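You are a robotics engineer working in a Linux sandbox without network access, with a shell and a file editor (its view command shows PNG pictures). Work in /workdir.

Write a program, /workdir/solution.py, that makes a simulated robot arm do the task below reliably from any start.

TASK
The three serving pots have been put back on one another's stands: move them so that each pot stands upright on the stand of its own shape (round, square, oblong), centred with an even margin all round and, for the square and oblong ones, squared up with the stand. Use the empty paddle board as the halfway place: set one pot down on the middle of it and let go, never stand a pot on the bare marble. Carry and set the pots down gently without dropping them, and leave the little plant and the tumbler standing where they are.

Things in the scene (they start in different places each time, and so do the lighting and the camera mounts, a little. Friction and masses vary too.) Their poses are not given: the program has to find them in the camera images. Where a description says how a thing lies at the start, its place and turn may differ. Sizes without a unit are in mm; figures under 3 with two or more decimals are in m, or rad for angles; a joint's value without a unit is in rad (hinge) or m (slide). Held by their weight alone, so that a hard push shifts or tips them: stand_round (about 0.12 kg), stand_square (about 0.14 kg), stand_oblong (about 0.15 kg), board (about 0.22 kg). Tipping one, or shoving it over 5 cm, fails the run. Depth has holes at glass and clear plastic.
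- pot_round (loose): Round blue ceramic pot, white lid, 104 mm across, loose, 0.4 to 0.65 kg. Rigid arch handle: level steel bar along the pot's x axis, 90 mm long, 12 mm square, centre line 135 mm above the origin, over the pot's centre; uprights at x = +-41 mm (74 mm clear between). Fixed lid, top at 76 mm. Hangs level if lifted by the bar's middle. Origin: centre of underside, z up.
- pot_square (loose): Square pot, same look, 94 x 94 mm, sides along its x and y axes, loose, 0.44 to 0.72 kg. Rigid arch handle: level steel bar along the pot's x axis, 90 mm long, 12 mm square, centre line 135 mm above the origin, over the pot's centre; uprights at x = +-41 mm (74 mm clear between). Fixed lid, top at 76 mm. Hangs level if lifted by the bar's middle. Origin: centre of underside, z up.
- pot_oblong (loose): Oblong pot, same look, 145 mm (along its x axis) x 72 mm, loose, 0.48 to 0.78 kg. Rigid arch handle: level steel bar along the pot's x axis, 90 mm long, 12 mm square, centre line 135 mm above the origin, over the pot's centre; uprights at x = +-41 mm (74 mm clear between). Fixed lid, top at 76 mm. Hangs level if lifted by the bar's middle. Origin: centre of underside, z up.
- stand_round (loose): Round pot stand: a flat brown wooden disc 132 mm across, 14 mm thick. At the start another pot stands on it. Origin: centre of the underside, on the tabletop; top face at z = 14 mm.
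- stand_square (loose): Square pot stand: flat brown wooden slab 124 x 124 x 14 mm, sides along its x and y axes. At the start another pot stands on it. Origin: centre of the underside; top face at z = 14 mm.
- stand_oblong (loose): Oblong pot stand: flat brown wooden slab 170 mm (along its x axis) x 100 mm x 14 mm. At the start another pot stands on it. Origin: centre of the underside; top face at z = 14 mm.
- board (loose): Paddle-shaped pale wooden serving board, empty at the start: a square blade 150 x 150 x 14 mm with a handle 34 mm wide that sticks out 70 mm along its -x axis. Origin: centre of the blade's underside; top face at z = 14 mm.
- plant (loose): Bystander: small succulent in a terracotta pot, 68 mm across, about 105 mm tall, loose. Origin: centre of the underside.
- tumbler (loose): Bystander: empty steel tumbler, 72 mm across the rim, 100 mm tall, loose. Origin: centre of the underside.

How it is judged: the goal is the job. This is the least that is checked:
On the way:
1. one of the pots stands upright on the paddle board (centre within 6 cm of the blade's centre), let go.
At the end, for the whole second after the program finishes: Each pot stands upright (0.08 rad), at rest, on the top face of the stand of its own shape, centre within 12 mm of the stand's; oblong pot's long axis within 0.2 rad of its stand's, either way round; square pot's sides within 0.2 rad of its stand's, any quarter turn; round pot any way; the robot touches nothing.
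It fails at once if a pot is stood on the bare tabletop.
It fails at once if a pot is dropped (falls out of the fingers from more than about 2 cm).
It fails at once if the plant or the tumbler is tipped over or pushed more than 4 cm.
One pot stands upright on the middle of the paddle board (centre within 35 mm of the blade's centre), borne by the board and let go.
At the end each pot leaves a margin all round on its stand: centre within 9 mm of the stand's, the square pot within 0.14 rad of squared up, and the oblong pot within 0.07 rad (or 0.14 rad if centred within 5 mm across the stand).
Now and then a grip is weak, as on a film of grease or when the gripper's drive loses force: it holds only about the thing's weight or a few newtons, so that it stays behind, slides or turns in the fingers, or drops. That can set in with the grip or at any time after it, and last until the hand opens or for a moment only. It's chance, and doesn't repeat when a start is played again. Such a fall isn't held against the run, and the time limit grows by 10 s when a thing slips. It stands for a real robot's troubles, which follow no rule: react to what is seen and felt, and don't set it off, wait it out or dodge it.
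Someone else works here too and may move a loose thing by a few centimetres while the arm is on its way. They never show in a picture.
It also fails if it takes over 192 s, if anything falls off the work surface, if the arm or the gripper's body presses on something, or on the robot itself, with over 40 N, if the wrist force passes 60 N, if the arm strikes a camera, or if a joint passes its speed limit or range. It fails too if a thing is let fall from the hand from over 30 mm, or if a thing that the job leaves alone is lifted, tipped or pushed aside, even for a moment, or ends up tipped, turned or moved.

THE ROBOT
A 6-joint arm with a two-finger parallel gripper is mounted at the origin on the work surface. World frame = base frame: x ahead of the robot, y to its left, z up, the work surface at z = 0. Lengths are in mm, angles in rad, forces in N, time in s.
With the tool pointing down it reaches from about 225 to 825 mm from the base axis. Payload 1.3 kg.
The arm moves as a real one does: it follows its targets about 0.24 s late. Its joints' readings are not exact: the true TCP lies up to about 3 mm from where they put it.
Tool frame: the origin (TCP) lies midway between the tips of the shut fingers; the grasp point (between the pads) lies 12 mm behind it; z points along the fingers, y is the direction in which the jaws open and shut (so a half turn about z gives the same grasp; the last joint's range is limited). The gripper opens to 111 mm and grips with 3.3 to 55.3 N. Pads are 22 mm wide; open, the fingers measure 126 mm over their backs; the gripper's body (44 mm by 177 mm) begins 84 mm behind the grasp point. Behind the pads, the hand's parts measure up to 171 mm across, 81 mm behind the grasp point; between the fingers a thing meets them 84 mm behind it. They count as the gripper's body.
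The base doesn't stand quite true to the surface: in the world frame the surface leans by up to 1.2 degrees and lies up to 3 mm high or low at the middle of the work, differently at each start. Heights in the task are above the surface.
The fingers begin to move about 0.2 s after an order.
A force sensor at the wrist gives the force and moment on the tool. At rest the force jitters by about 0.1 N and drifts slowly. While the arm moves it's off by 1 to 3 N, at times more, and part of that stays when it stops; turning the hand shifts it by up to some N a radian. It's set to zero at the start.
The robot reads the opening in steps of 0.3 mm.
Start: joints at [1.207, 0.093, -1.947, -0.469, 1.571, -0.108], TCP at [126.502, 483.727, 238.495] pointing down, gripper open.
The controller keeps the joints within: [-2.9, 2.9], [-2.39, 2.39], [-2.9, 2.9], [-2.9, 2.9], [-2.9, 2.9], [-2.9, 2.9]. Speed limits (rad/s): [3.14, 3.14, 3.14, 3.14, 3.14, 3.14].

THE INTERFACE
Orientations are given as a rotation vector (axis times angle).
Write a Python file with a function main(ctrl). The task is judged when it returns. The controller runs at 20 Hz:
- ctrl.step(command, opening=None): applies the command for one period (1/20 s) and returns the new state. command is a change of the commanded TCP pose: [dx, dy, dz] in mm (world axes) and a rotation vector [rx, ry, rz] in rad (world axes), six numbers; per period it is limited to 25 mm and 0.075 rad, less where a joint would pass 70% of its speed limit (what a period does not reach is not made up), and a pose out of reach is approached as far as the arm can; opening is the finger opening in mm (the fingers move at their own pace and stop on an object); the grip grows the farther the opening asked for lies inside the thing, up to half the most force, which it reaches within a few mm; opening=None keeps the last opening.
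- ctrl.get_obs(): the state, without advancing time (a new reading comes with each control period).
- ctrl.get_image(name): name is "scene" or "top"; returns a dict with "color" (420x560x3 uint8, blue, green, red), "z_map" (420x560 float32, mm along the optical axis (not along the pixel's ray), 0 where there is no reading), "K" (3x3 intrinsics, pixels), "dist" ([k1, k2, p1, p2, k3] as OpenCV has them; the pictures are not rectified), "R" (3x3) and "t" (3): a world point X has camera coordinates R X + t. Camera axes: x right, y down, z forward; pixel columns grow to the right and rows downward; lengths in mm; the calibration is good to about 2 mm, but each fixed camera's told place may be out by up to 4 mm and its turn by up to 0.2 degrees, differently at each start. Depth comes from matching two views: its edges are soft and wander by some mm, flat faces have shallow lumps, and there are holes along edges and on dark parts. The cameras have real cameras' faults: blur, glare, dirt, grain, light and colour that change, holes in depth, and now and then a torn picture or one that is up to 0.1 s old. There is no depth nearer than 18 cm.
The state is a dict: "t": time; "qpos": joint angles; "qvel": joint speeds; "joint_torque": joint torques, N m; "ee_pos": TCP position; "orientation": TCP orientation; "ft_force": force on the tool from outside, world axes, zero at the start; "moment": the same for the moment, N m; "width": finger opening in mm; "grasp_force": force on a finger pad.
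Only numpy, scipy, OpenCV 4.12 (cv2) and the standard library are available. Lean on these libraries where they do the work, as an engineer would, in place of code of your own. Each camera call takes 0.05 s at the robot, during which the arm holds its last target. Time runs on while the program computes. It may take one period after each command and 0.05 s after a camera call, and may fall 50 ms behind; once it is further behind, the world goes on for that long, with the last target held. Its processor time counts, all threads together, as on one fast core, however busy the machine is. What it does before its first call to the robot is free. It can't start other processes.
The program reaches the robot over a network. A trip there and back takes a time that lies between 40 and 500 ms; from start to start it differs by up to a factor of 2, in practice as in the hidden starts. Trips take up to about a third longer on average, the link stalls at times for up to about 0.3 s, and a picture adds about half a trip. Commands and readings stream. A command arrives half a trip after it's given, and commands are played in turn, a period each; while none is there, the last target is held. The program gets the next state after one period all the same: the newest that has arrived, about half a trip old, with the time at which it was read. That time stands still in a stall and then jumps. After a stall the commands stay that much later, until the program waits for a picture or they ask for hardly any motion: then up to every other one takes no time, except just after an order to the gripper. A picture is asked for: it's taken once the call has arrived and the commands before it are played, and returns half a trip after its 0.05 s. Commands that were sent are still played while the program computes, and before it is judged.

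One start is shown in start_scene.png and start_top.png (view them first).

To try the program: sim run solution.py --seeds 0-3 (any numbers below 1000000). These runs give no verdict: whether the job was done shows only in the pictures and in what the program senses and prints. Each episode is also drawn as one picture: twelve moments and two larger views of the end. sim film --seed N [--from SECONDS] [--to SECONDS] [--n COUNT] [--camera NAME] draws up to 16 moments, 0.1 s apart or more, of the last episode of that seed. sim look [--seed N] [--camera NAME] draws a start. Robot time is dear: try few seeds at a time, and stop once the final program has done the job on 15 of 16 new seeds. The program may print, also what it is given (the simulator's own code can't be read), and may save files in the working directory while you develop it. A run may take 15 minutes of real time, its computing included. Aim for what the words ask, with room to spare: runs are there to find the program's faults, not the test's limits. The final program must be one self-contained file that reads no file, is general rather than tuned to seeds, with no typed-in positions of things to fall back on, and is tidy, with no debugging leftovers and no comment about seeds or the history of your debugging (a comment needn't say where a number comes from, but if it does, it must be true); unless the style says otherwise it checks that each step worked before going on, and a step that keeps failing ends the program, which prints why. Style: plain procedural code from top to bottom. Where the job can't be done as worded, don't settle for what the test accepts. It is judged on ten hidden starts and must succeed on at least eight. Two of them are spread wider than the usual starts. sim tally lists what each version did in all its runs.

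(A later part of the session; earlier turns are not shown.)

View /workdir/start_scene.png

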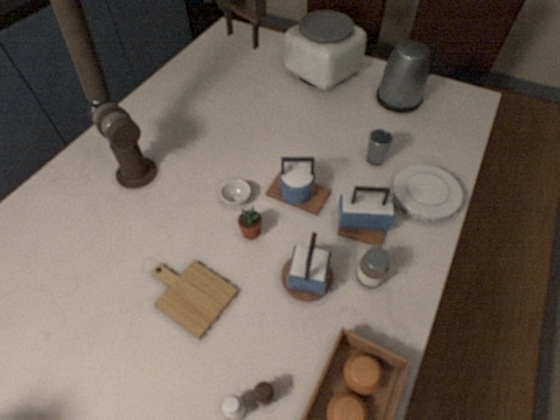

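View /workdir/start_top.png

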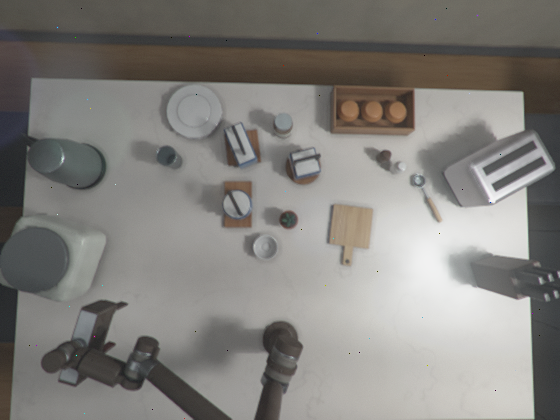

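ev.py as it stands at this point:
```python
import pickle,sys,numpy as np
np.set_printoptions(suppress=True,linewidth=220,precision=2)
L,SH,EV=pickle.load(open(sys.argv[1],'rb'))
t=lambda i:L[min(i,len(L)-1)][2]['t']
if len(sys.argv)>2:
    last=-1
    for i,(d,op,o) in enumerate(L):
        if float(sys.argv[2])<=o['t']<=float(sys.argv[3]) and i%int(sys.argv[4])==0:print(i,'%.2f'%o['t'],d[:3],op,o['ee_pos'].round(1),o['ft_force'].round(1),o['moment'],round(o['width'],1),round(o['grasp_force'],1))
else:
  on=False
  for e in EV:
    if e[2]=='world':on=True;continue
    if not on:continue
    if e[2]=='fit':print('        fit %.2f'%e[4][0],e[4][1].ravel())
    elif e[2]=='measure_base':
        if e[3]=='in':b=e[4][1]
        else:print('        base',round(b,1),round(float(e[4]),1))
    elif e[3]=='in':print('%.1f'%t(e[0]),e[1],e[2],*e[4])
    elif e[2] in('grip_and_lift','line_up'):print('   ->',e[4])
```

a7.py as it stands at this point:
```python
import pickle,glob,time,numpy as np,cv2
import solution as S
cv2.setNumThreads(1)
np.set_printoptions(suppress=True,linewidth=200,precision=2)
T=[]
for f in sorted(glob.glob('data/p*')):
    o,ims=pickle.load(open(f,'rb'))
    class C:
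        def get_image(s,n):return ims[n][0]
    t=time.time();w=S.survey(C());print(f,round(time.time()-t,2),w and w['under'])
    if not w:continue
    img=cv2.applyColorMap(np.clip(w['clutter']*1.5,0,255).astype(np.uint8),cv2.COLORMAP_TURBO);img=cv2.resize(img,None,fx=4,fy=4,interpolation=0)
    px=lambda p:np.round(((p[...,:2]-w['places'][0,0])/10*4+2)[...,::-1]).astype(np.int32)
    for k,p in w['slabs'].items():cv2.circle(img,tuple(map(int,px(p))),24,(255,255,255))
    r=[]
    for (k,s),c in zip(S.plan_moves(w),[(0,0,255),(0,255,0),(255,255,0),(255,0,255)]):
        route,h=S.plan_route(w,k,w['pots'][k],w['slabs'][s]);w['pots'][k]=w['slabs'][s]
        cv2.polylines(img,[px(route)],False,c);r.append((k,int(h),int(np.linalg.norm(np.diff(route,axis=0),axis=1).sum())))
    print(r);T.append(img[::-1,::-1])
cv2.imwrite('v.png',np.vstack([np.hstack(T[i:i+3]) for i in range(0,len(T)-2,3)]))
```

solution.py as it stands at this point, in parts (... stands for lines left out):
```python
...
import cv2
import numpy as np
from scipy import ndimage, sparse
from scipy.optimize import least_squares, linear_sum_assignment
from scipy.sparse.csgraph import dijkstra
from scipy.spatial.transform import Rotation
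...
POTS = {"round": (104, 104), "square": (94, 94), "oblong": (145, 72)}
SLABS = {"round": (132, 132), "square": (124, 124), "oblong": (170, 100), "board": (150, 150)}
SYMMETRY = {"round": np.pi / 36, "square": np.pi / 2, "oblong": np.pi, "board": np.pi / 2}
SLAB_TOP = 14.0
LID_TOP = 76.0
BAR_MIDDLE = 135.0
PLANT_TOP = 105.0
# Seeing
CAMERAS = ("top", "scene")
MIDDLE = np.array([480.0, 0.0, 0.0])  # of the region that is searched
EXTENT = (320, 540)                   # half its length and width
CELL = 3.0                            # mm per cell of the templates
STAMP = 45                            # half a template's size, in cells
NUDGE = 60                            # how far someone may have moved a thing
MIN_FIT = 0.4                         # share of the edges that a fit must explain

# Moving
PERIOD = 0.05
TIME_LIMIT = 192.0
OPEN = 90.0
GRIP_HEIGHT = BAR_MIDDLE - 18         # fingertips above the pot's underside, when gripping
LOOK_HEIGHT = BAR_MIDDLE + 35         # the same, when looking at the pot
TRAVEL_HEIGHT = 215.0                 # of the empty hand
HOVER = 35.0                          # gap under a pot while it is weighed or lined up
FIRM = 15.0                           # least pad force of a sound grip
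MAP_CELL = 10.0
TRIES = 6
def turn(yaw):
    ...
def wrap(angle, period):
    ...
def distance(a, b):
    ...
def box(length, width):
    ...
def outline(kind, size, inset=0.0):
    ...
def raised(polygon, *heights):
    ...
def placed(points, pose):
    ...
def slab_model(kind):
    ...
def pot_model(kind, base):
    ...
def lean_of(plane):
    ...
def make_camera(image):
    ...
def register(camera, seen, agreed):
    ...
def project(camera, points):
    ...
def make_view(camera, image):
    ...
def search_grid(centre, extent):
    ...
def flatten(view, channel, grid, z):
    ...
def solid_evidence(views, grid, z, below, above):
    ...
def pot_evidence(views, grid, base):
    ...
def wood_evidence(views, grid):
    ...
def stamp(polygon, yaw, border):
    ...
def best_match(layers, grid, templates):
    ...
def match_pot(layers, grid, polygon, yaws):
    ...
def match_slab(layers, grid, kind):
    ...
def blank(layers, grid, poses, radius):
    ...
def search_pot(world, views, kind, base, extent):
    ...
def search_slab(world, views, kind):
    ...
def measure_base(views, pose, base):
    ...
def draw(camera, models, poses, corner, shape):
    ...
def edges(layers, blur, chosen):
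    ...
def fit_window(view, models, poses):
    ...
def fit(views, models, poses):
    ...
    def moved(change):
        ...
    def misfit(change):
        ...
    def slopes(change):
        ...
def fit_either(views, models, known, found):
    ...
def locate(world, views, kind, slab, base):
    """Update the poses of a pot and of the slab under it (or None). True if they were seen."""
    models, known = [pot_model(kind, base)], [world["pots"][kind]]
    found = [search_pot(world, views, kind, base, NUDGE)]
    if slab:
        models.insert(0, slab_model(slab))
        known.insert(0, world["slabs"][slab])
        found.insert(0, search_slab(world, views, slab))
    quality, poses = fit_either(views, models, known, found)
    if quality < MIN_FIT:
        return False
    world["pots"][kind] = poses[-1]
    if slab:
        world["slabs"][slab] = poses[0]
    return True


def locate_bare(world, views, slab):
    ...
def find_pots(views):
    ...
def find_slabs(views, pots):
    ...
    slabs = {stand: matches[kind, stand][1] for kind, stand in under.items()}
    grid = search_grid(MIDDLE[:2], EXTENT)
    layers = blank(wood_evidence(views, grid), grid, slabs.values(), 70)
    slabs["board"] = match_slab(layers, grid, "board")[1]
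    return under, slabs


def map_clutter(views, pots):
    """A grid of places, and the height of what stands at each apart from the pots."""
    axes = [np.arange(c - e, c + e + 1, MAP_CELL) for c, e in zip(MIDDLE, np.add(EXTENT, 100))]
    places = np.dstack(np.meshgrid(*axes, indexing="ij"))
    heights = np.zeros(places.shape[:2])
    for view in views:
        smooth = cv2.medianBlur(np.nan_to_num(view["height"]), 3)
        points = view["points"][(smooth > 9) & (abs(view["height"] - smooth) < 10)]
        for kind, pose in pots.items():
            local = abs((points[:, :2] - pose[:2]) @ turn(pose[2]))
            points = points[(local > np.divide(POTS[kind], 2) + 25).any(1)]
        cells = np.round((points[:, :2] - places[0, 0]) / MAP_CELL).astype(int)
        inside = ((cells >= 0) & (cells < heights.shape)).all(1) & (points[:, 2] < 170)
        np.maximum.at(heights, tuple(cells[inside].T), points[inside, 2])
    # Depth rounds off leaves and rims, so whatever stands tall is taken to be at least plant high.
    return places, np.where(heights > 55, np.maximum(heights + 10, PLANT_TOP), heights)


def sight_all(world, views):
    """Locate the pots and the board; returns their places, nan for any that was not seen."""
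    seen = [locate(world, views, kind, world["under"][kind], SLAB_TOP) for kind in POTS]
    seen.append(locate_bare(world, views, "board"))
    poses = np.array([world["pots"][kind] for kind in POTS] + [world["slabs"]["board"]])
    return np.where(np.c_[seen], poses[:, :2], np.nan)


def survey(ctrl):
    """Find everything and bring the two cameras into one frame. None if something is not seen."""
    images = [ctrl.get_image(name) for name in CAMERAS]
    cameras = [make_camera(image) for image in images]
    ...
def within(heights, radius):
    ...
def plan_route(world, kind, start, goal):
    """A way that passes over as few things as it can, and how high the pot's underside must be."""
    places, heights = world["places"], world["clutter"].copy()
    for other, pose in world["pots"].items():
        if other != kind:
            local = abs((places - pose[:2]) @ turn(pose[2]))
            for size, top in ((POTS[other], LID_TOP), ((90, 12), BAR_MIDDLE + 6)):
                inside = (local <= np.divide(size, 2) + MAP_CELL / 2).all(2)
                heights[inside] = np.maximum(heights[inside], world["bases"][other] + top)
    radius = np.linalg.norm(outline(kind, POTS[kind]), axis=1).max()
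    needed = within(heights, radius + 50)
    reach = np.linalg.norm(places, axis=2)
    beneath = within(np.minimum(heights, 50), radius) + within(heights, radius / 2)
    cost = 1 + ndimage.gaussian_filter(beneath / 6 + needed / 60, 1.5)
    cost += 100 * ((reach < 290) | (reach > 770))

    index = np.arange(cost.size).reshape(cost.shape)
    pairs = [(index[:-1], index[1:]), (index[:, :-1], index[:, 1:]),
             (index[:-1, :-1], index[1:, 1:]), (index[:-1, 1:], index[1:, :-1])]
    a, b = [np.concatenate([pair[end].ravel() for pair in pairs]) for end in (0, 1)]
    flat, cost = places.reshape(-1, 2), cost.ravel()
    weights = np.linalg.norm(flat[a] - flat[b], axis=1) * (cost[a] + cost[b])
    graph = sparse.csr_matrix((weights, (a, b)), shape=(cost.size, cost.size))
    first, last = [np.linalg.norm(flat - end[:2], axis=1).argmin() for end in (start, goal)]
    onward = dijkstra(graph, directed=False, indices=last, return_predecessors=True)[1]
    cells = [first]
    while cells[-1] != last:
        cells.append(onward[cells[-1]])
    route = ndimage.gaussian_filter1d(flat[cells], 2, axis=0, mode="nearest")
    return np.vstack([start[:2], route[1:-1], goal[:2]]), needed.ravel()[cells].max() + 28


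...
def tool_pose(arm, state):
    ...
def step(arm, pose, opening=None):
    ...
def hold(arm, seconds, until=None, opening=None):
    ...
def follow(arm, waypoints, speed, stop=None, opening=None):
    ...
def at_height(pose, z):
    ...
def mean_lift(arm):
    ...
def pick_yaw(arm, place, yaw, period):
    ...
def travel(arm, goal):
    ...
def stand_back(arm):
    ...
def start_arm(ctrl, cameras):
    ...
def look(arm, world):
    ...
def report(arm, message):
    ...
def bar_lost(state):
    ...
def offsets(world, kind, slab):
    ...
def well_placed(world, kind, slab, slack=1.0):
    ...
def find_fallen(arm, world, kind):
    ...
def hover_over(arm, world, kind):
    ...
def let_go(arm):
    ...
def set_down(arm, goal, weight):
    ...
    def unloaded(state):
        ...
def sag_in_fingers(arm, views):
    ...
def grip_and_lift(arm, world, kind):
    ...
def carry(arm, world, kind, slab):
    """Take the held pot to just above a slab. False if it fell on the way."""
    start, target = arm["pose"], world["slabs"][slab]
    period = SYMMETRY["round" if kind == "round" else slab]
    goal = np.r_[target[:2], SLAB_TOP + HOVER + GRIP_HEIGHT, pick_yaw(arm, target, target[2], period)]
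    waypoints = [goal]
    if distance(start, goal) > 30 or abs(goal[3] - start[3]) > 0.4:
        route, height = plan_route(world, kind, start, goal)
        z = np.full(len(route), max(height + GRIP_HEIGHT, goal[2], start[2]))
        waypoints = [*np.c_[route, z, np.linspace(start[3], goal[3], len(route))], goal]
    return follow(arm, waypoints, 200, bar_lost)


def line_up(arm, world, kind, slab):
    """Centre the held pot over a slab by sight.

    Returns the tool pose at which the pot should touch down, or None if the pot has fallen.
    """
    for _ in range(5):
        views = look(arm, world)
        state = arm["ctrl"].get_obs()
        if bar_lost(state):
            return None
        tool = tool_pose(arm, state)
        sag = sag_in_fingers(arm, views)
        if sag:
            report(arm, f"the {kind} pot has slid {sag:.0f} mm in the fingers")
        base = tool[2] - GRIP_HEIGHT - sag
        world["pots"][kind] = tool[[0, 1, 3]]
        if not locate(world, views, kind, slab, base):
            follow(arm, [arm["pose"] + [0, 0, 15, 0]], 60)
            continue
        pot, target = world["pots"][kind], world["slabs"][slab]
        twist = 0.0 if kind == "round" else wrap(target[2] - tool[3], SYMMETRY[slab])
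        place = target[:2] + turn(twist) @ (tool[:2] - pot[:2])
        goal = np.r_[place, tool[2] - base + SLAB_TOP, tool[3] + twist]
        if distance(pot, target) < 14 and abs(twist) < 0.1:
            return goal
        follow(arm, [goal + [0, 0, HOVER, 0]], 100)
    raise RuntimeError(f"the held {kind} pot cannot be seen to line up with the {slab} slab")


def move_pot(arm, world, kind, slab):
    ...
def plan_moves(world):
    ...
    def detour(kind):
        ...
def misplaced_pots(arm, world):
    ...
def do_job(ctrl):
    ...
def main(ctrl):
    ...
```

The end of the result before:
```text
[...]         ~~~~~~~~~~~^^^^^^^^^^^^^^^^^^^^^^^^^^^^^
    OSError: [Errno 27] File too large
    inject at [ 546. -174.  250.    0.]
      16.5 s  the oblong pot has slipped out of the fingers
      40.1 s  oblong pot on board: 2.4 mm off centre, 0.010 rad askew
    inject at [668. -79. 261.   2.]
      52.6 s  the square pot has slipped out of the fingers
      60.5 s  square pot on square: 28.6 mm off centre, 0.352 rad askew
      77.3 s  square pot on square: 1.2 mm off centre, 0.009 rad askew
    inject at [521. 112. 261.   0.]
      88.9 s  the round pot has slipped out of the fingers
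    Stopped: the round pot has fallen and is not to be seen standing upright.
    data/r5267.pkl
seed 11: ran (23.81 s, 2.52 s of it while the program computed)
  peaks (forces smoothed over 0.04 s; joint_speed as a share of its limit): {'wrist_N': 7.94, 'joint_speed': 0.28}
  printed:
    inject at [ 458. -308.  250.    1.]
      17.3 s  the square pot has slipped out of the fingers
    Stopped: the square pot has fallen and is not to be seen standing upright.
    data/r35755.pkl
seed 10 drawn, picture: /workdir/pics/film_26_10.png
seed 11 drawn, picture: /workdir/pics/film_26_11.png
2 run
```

```bash
cd /workdir; sim film --seed 10 --from 87.8 --to 93.8 --n 12; sim film --seed 11 --from 16.2 --to 22 --n 12; python3 ev.py data/r35755.pkl | tail -22; python3 ev.py data/r35755.pkl 16.3 17.8 1
```

View /workdir/pics/film_26_10.png

View /workdir/pics/film_26_11.png

```text
picture: /workdir/pics/part_0_10.png
picture: /workdir/pics/part_1_11.png
4.6 2 hover_over square
9.4 4 locate square round 14.0
        fit 0.67 [ 574.25 -226.77    0.02  572.45 -227.43    1.31]
9.4 4 locate_bare board
        fit 0.53 [ 367.01 -311.53    0.12]
9.4 4 grip_and_lift square
        base 48.9 49.1
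   -> 6.366682198315136
15.1 6 carry square board
17.3 6 find_fallen square
        base 7.0 6.7
19.9 8 locate square
        fit 0.40 [ 467.43 -261.93    0.19]
        base 7.0 7.9
21.2 10 locate square
        fit 0.40 [ 467.63 -262.02    0.18]
        base 7.0 7.9
21.6 12 locate square
        fit 0.39 [ 467.65 -262.02    0.18]
252 16.34 [-8.83 -3.2  -0.03] None [ 560.4 -232.4  246.4] [ 0.8  0.2 -7.2] [ 0.13 -0.04  0.  ] 11.9 27.6
253 16.40 [-9.01 -2.32 -0.03] None [ 554.8 -240.8  250.6] [ 0.2  1.3 -7.2] [0.21 0.16 0.02] 11.9 27.6
254 16.42 [-9.12 -1.55 -0.04] 13.0 [ 553.1 -243.3  251.9] [-0.7  1.8 -6.8] [0.13 0.09 0.01] 11.9 27.6
255 16.50 [-9.17 -0.94 -0.04] 13.0 [ 543.1 -256.9  256.8] [ 0.5 -0.8 -5.6] [-0.15 -0.19 -0.01] 11.9 27.6
256 16.55 [-9.17 -0.51 -0.05] 13.0 [ 535.1 -264.8  257.4] [ 0.8 -0.8 -6. ] [-0.05 -0.01 -0.  ] 11.9 27.6
257 16.58 [-9.12 -0.24 -0.05] 13.0 [ 529.6 -269.5  257.1] [ 0.2 -0.6 -6.7] [-0.1   0.09  0.  ] 11.9 27.6
258 16.62 [-9.02 -0.11 -0.05] 13.0 [ 522.7 -274.9  256.6] [-0.2  0.2 -7.3] [-0.08  0.08  0.  ] 11.9 27.6
259 16.70 [-8.9  -0.07 -0.05] 13.0 [ 509.8 -284.5  256. ] [-0.8 -0.1 -6.7] [-0.11  0.1   0.01] 11.9 27.6
260 16.75 [-8.72 -0.09 -0.14] 0.0 [ 501.1 -290.9  256.2] [-0.6 -0.2 -7.1] [-0.04  0.03  0.01] 11.9 27.6
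261 16.77 [-8.35 -0.14 -0.49] None [ 496.5 -294.   256.3] [-0.5  0.2 -7. ] [-0.05 -0.02 -0.  ] 11.9 27.6
262 16.82 [-7.67 -0.21 -1.24] None [ 487.2 -299.9  256.8] [-0.9 -1.2 -7. ] [-0.18  0.04 -0.  ] 11.9 27.6
263 16.91 [-6.67 -0.25 -2.4 ] None [ 472.8 -304.7  257.1] [ 0.4 -0.1 -6.6] [-0.18  0.06  0.  ] 11.9 27.6
264 16.95 [-5.4  -0.27 -3.89] None [ 466.3 -306.7  258.5] [-0.9  0.5 -2.5] [0.04 0.08 0.  ] 12.5 0.1
265 17.00 [-4.   -0.26 -5.53] None [ 458.9 -310.1  262.9] [-0.  -0.4  0.4] [-0.06  0.02  0.  ] 12.8 0.0
266 17.03 [-2.63 -0.23 -7.1 ] None [ 453.4 -311.1  264.5] [-0.3 -0.8 -0.1] [-0.02  0.01  0.  ] 12.8 0.0
267 17.11 [-1.47 -0.17 -8.4 ] None [ 439.2 -312.2  263.8] [-0.9  0.3 -1. ] [-0.01  0.05  0.  ] 13.1 0.0
268 17.15 [-0.62 -0.12 -9.27] None [ 431.6 -312.5  263.5] [ 0.1 -0.  -0.5] [-0.    0.04  0.01] 13.1 0.0
269 17.20 [-0.14 -0.08 -9.53] None [ 422.9 -313.1  263.7] [-0.9 -0.5 -0.6] [-0.01  0.04  0.01] 13.1 0.0
270 17.26 [ 0.03 -0.06 -9.11] None [ 412.9 -313.6  263.6] [-1.1 -0.2 -0.4] [-0.    0.05 -0.  ] 10.3 0.0
271 17.30 [ 0.04 -0.06 -8.13] None [ 406.1 -313.9  263. ] [-0.8  0.1 -0.1] [-0.    0.05 -0.  ] 5.6 0.0
272 17.34 [-0. -0.  0.] 90.0 [ 399.8 -314.2  262. ] [-0.7 -0.3  0.4] [0.   0.05 0.  ] 2.2 0.0
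273 17.40 [-0.    0.    0.18] 90.0 [ 391.9 -314.7  259.5] [-1.1  0.2  0.3] [0.   0.06 0.01] 0.6 0.0
274 17.45 [-0.    0.01  0.87] 90.0 [ 386.2 -315.1  256.1] [-1.  -0.4  0.2] [ 0.    0.06 -0.  ] 0.3 0.0
275 17.50 [-0.01  0.02  2.25] 90.0 [ 381.6 -315.4  251.3] [-0.8 -0.1  0.4] [-0.    0.06 -0.  ] 0.3 0.0
276 17.54 [-0.07  0.07  4.24] 90.0 [ 378.6 -315.6  246.4] [-0.1 -0.  -0.5] [-0.02  0.03  0.01] 0.3 0.0
277 17.59 [-0.37  0.33  6.44] 90.0 [ 375.4 -315.5  240.8] [-1.3  0.7 -0.4] [0.02 0.12 0.  ] 0.3 0.0
278 17.65 [-1.09  0.95  8.24] 90.0 [ 374.3 -316.4  234.2] [-0.2 -0.1  0.4] [-0.02  0.01  0.01] 0.3 0.0
279 17.68 [-2.34  2.    9.17] 90.0 [ 373.3 -316.6  229. ] [-0.1 -0.8  0.2] [-0.01  0.05 -0.  ] 0.3 0.0
280 17.75 [-4.05  3.46  8.96] 90.0 [ 371.5 -316.1  218.1] [-0.2 -0.1 -0.5] [0.01 0.05 0.  ] 0.3 0.0
281 17.80 [-6.05  5.15  7.68] 90.0 [ 370.9 -316.   212.7] [-0.4  0.2 -0.3] [0.   0.05 0.  ] 0.3 0.0
```

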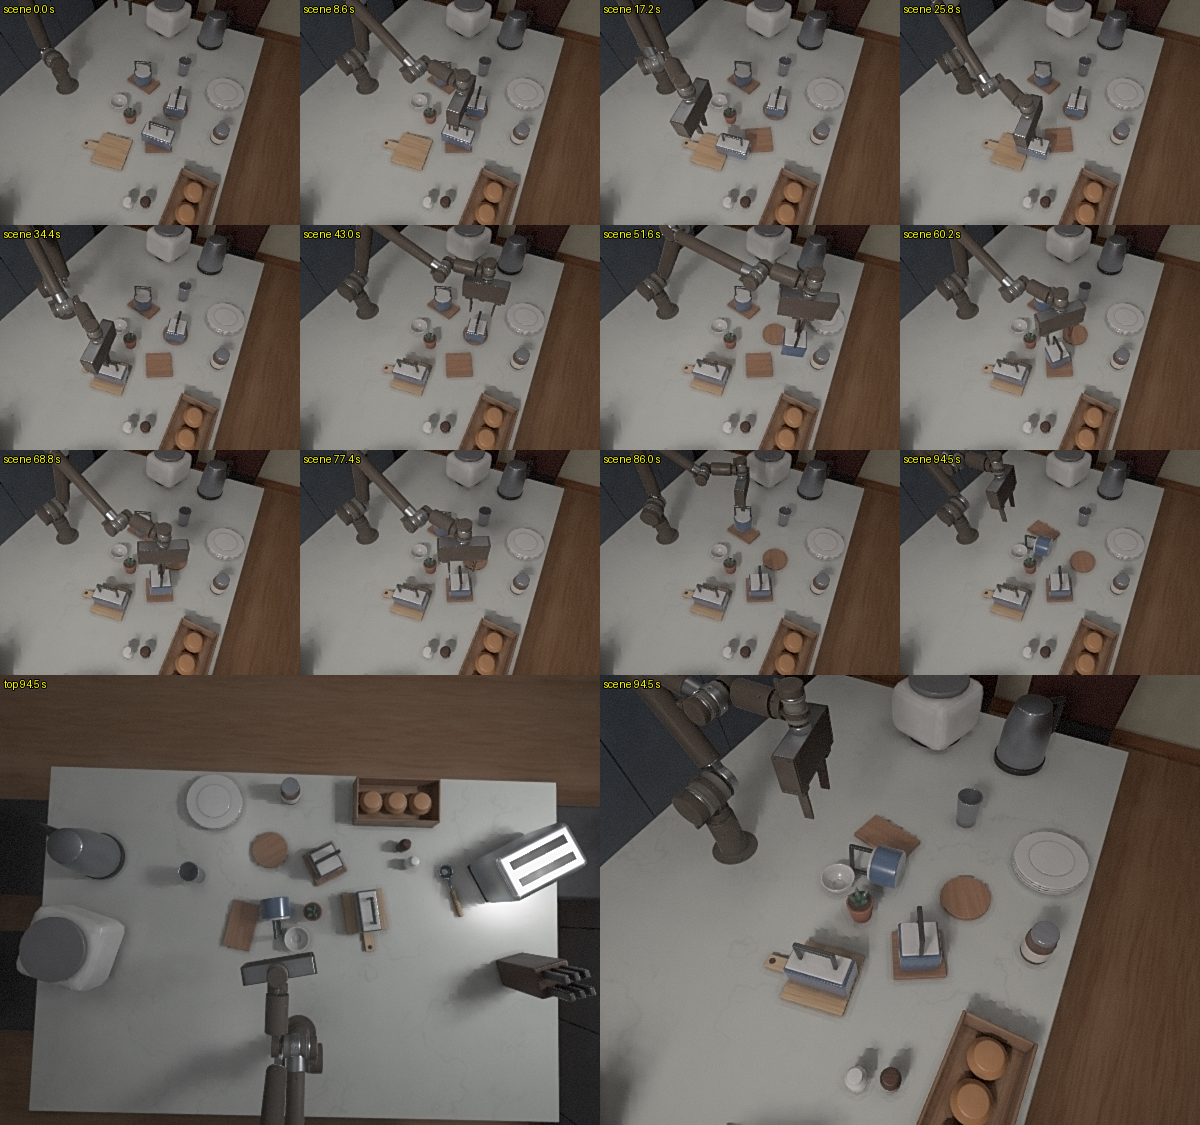

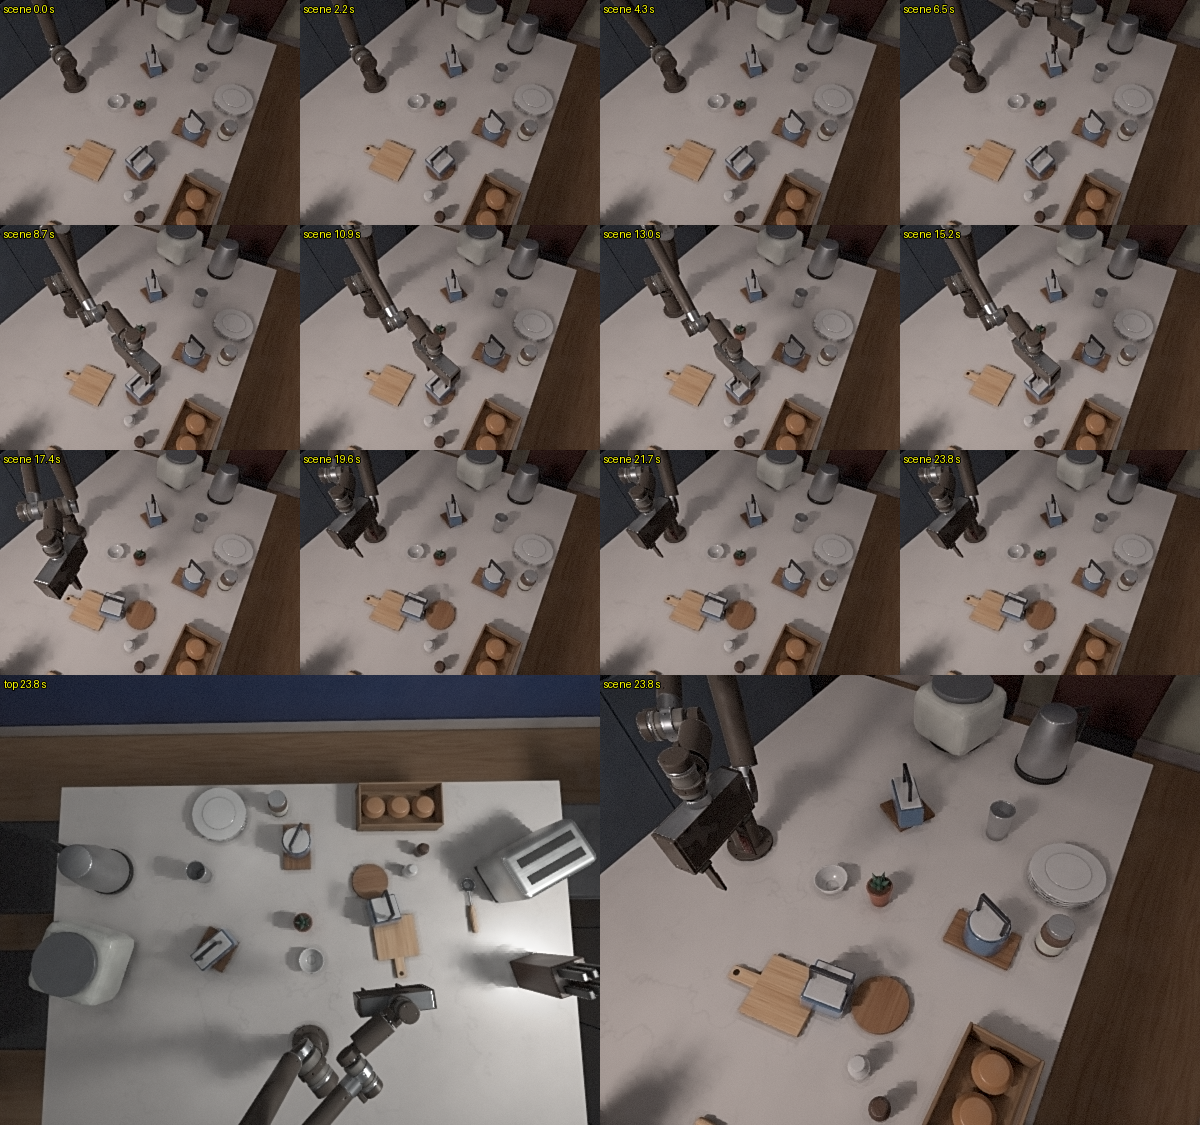

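```bash
cd /workdir; sim film --seed 10 --from 88.2 --to 89.4 --n 12; rm data/r5267.pkl
```

View /workdir/pics/part_2_10.png

```text
picture: /workdir/pics/part_2_10.png
```

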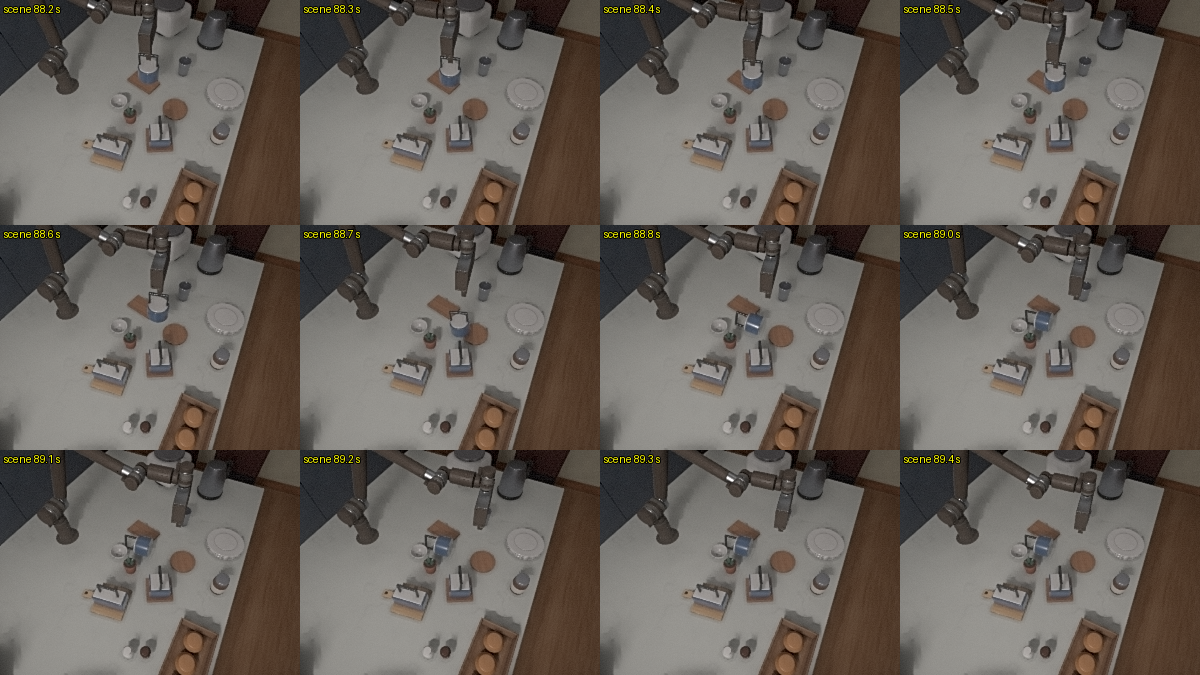

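```bash
cd /workdir; python3 - <<'E'
s=open('solution.py').read()
def rep(a,b):
    global s
    assert s.count(a)==1,a
    s=s.replace(a,b)
def between(a,b,new):
    global s
    i=s.index(a);j=s.index(b,i);s=s[:i]+new+s[j:]
between("def map_clutter(","def sight_all(",'''def map_clutter(views, pots):
    """A grid of places, and the height of what stands at each apart from the pots."""
    axes = [np.arange(c - e, c + e + 1, MAP_CELL) for c, e in zip(MIDDLE, np.add(EXTENT, 100))]
    places = np.dstack(np.meshgrid(*axes, indexing="ij"))
    heights = np.zeros(places.shape[:2])
    for view, other in zip(views, views[::-1]):
        smooth = cv2.medianBlur(np.nan_to_num(view["height"]), 3)
        points = view["points"][(smooth > 9) & (smooth < 170) & (abs(view["height"] - smooth) < 10)]
        # Soft depth edges leave points in mid-air, which the other camera sees through.
        pixels = project(other["camera"], points)[:, ::-1].T
        thickened = cv2.dilate(np.nan_to_num(other["height"], nan=999), np.ones((3, 3), np.uint8))
        behind = ndimage.map_coordinates(thickened, pixels, order=0, cval=999)
        points = points[behind > points[:, 2] - 20]
        for kind, pose in pots.items():
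            local = abs((points[:, :2] - pose[:2]) @ turn(pose[2]))
            points = points[(local > np.divide(POTS[kind], 2) + 25).any(1)]
        cells = np.round((points[:, :2] - places[0, 0]) / MAP_CELL).astype(int)
        inside = ((cells >= 0) & (cells < heights.shape)).all(1)
        np.maximum.at(heights, tuple(cells[inside].T), points[inside, 2])
    # Depth rounds off leaves and rims, so whatever stands tall is taken to be at least plant high.
    heights += 10 * (heights > 25)
    return places, np.where(heights > 65, np.maximum(heights, PLANT_TOP), heights)


''')
rep('''    """A way that passes over as few things as it can, and how high the pot's underside must be."""''',
'''    """Waypoints (x, y, z) for a pot's underside: low, and over as few things as can be."""''')
rep("radius + 50)","radius + 40)")
rep('''    return np.vstack([start[:2], route[1:-1], goal[:2]]), needed.ravel()[cells].max() + 28
''','''    route = np.vstack([start[:2], route[1:-1], goal[:2]])
    ramp = -15.0 * np.maximum(abs(np.arange(-12, 13)) - 1, 0)
    z = ndimage.grey_dilation(needed.ravel()[cells] + 28, structure=ramp, mode="nearest")
    z = ndimage.grey_closing(z, size=9, mode="nearest")
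    return np.c_[route, np.maximum(z, SLAB_TOP + HOVER)]
''')
between("    waypoints = [goal]\n    if distance(start, goal) > 30","def line_up(",'''    waypoints = [goal]
    if distance(start, goal) > 30:
        route = plan_route(world, kind, start, goal) + [0, 0, GRIP_HEIGHT]
        waypoints = [*np.c_[route, np.linspace(start[3], goal[3], len(route))], goal]
    return follow(arm, waypoints, 180, bar_lost)


''')
rep("MIN_FIT = 0.4  ","MIN_FIT = 0.35 ")
rep('''    quality, poses = fit_either(views, models, known, found)
    if quality < MIN_FIT:
''','''    quality, poses = fit_either(views, models, known, found)
    # A pot that has fallen beside the slabs may lean on one, and then fits less well.
    if quality < (MIN_FIT if slab else 0.7 * MIN_FIT):
''')
open('solution.py','w').write(s)
a=open('a7.py').read()
a=a.replace("route,h=S.plan_route(w,k,w['pots'][k],w['slabs'][s]);","route=S.plan_route(w,k,w['pots'][k],w['slabs'][s]);h=route[:,2].mean();")
a=a.replace("cv2.polylines(img,[px(route)],False,c);","[cv2.circle(img,tuple(map(int,q)),int(z/40),c,-1) for q,z in zip(px(route),route[:,2])];")
open('a7.py','w').write(a)
E
export OMP_NUM_THREADS=1 OPENBLAS_NUM_THREADS=1; python3 a7.py | grep -v data
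```

View /workdir/v.png

```text
[('round', 51, 387), ('oblong', 68, 1226), ('square', 101, 420), ('round', 50, 215)]
[('square', 66, 286), ('round', 100, 274), ('oblong', 154, 700), ('square', 74, 465)]
[('round', 107, 870), ('oblong', 104, 449), ('square', 102, 318), ('round', 64, 196)]
[('round', 84, 608), ('oblong', 65, 509), ('square', 130, 541), ('round', 52, 194)]
[('square', 51, 321), ('round', 84, 783), ('oblong', 75, 354), ('square', 50, 259)]
[('round', 99, 740), ('oblong', 53, 220), ('square', 52, 275), ('round', 51, 378)]
[('oblong', 58, 230), ('square', 56, 223), ('round', 60, 412), ('oblong', 150, 565)]
[('oblong', 87, 425), ('square', 56, 401), ('round', 85, 773), ('oblong', 105, 391)]
[('square', 91, 844), ('round', 94, 265), ('oblong', 133, 229), ('square', 81, 474)]
[('square', 99, 276), ('round', 49, 322), ('oblong', 52, 502), ('square', 89, 889)]
[('round', 100, 732), ('oblong', 126, 301), ('square', 69, 352), ('round', 75, 423)]
[('oblong', 128, 235), ('square', 110, 430), ('round', 49, 286), ('oblong', 84, 658)]
[('oblong', 99, 597), ('square', 65, 353), ('round', 58, 193), ('oblong', 95, 1298)]
```

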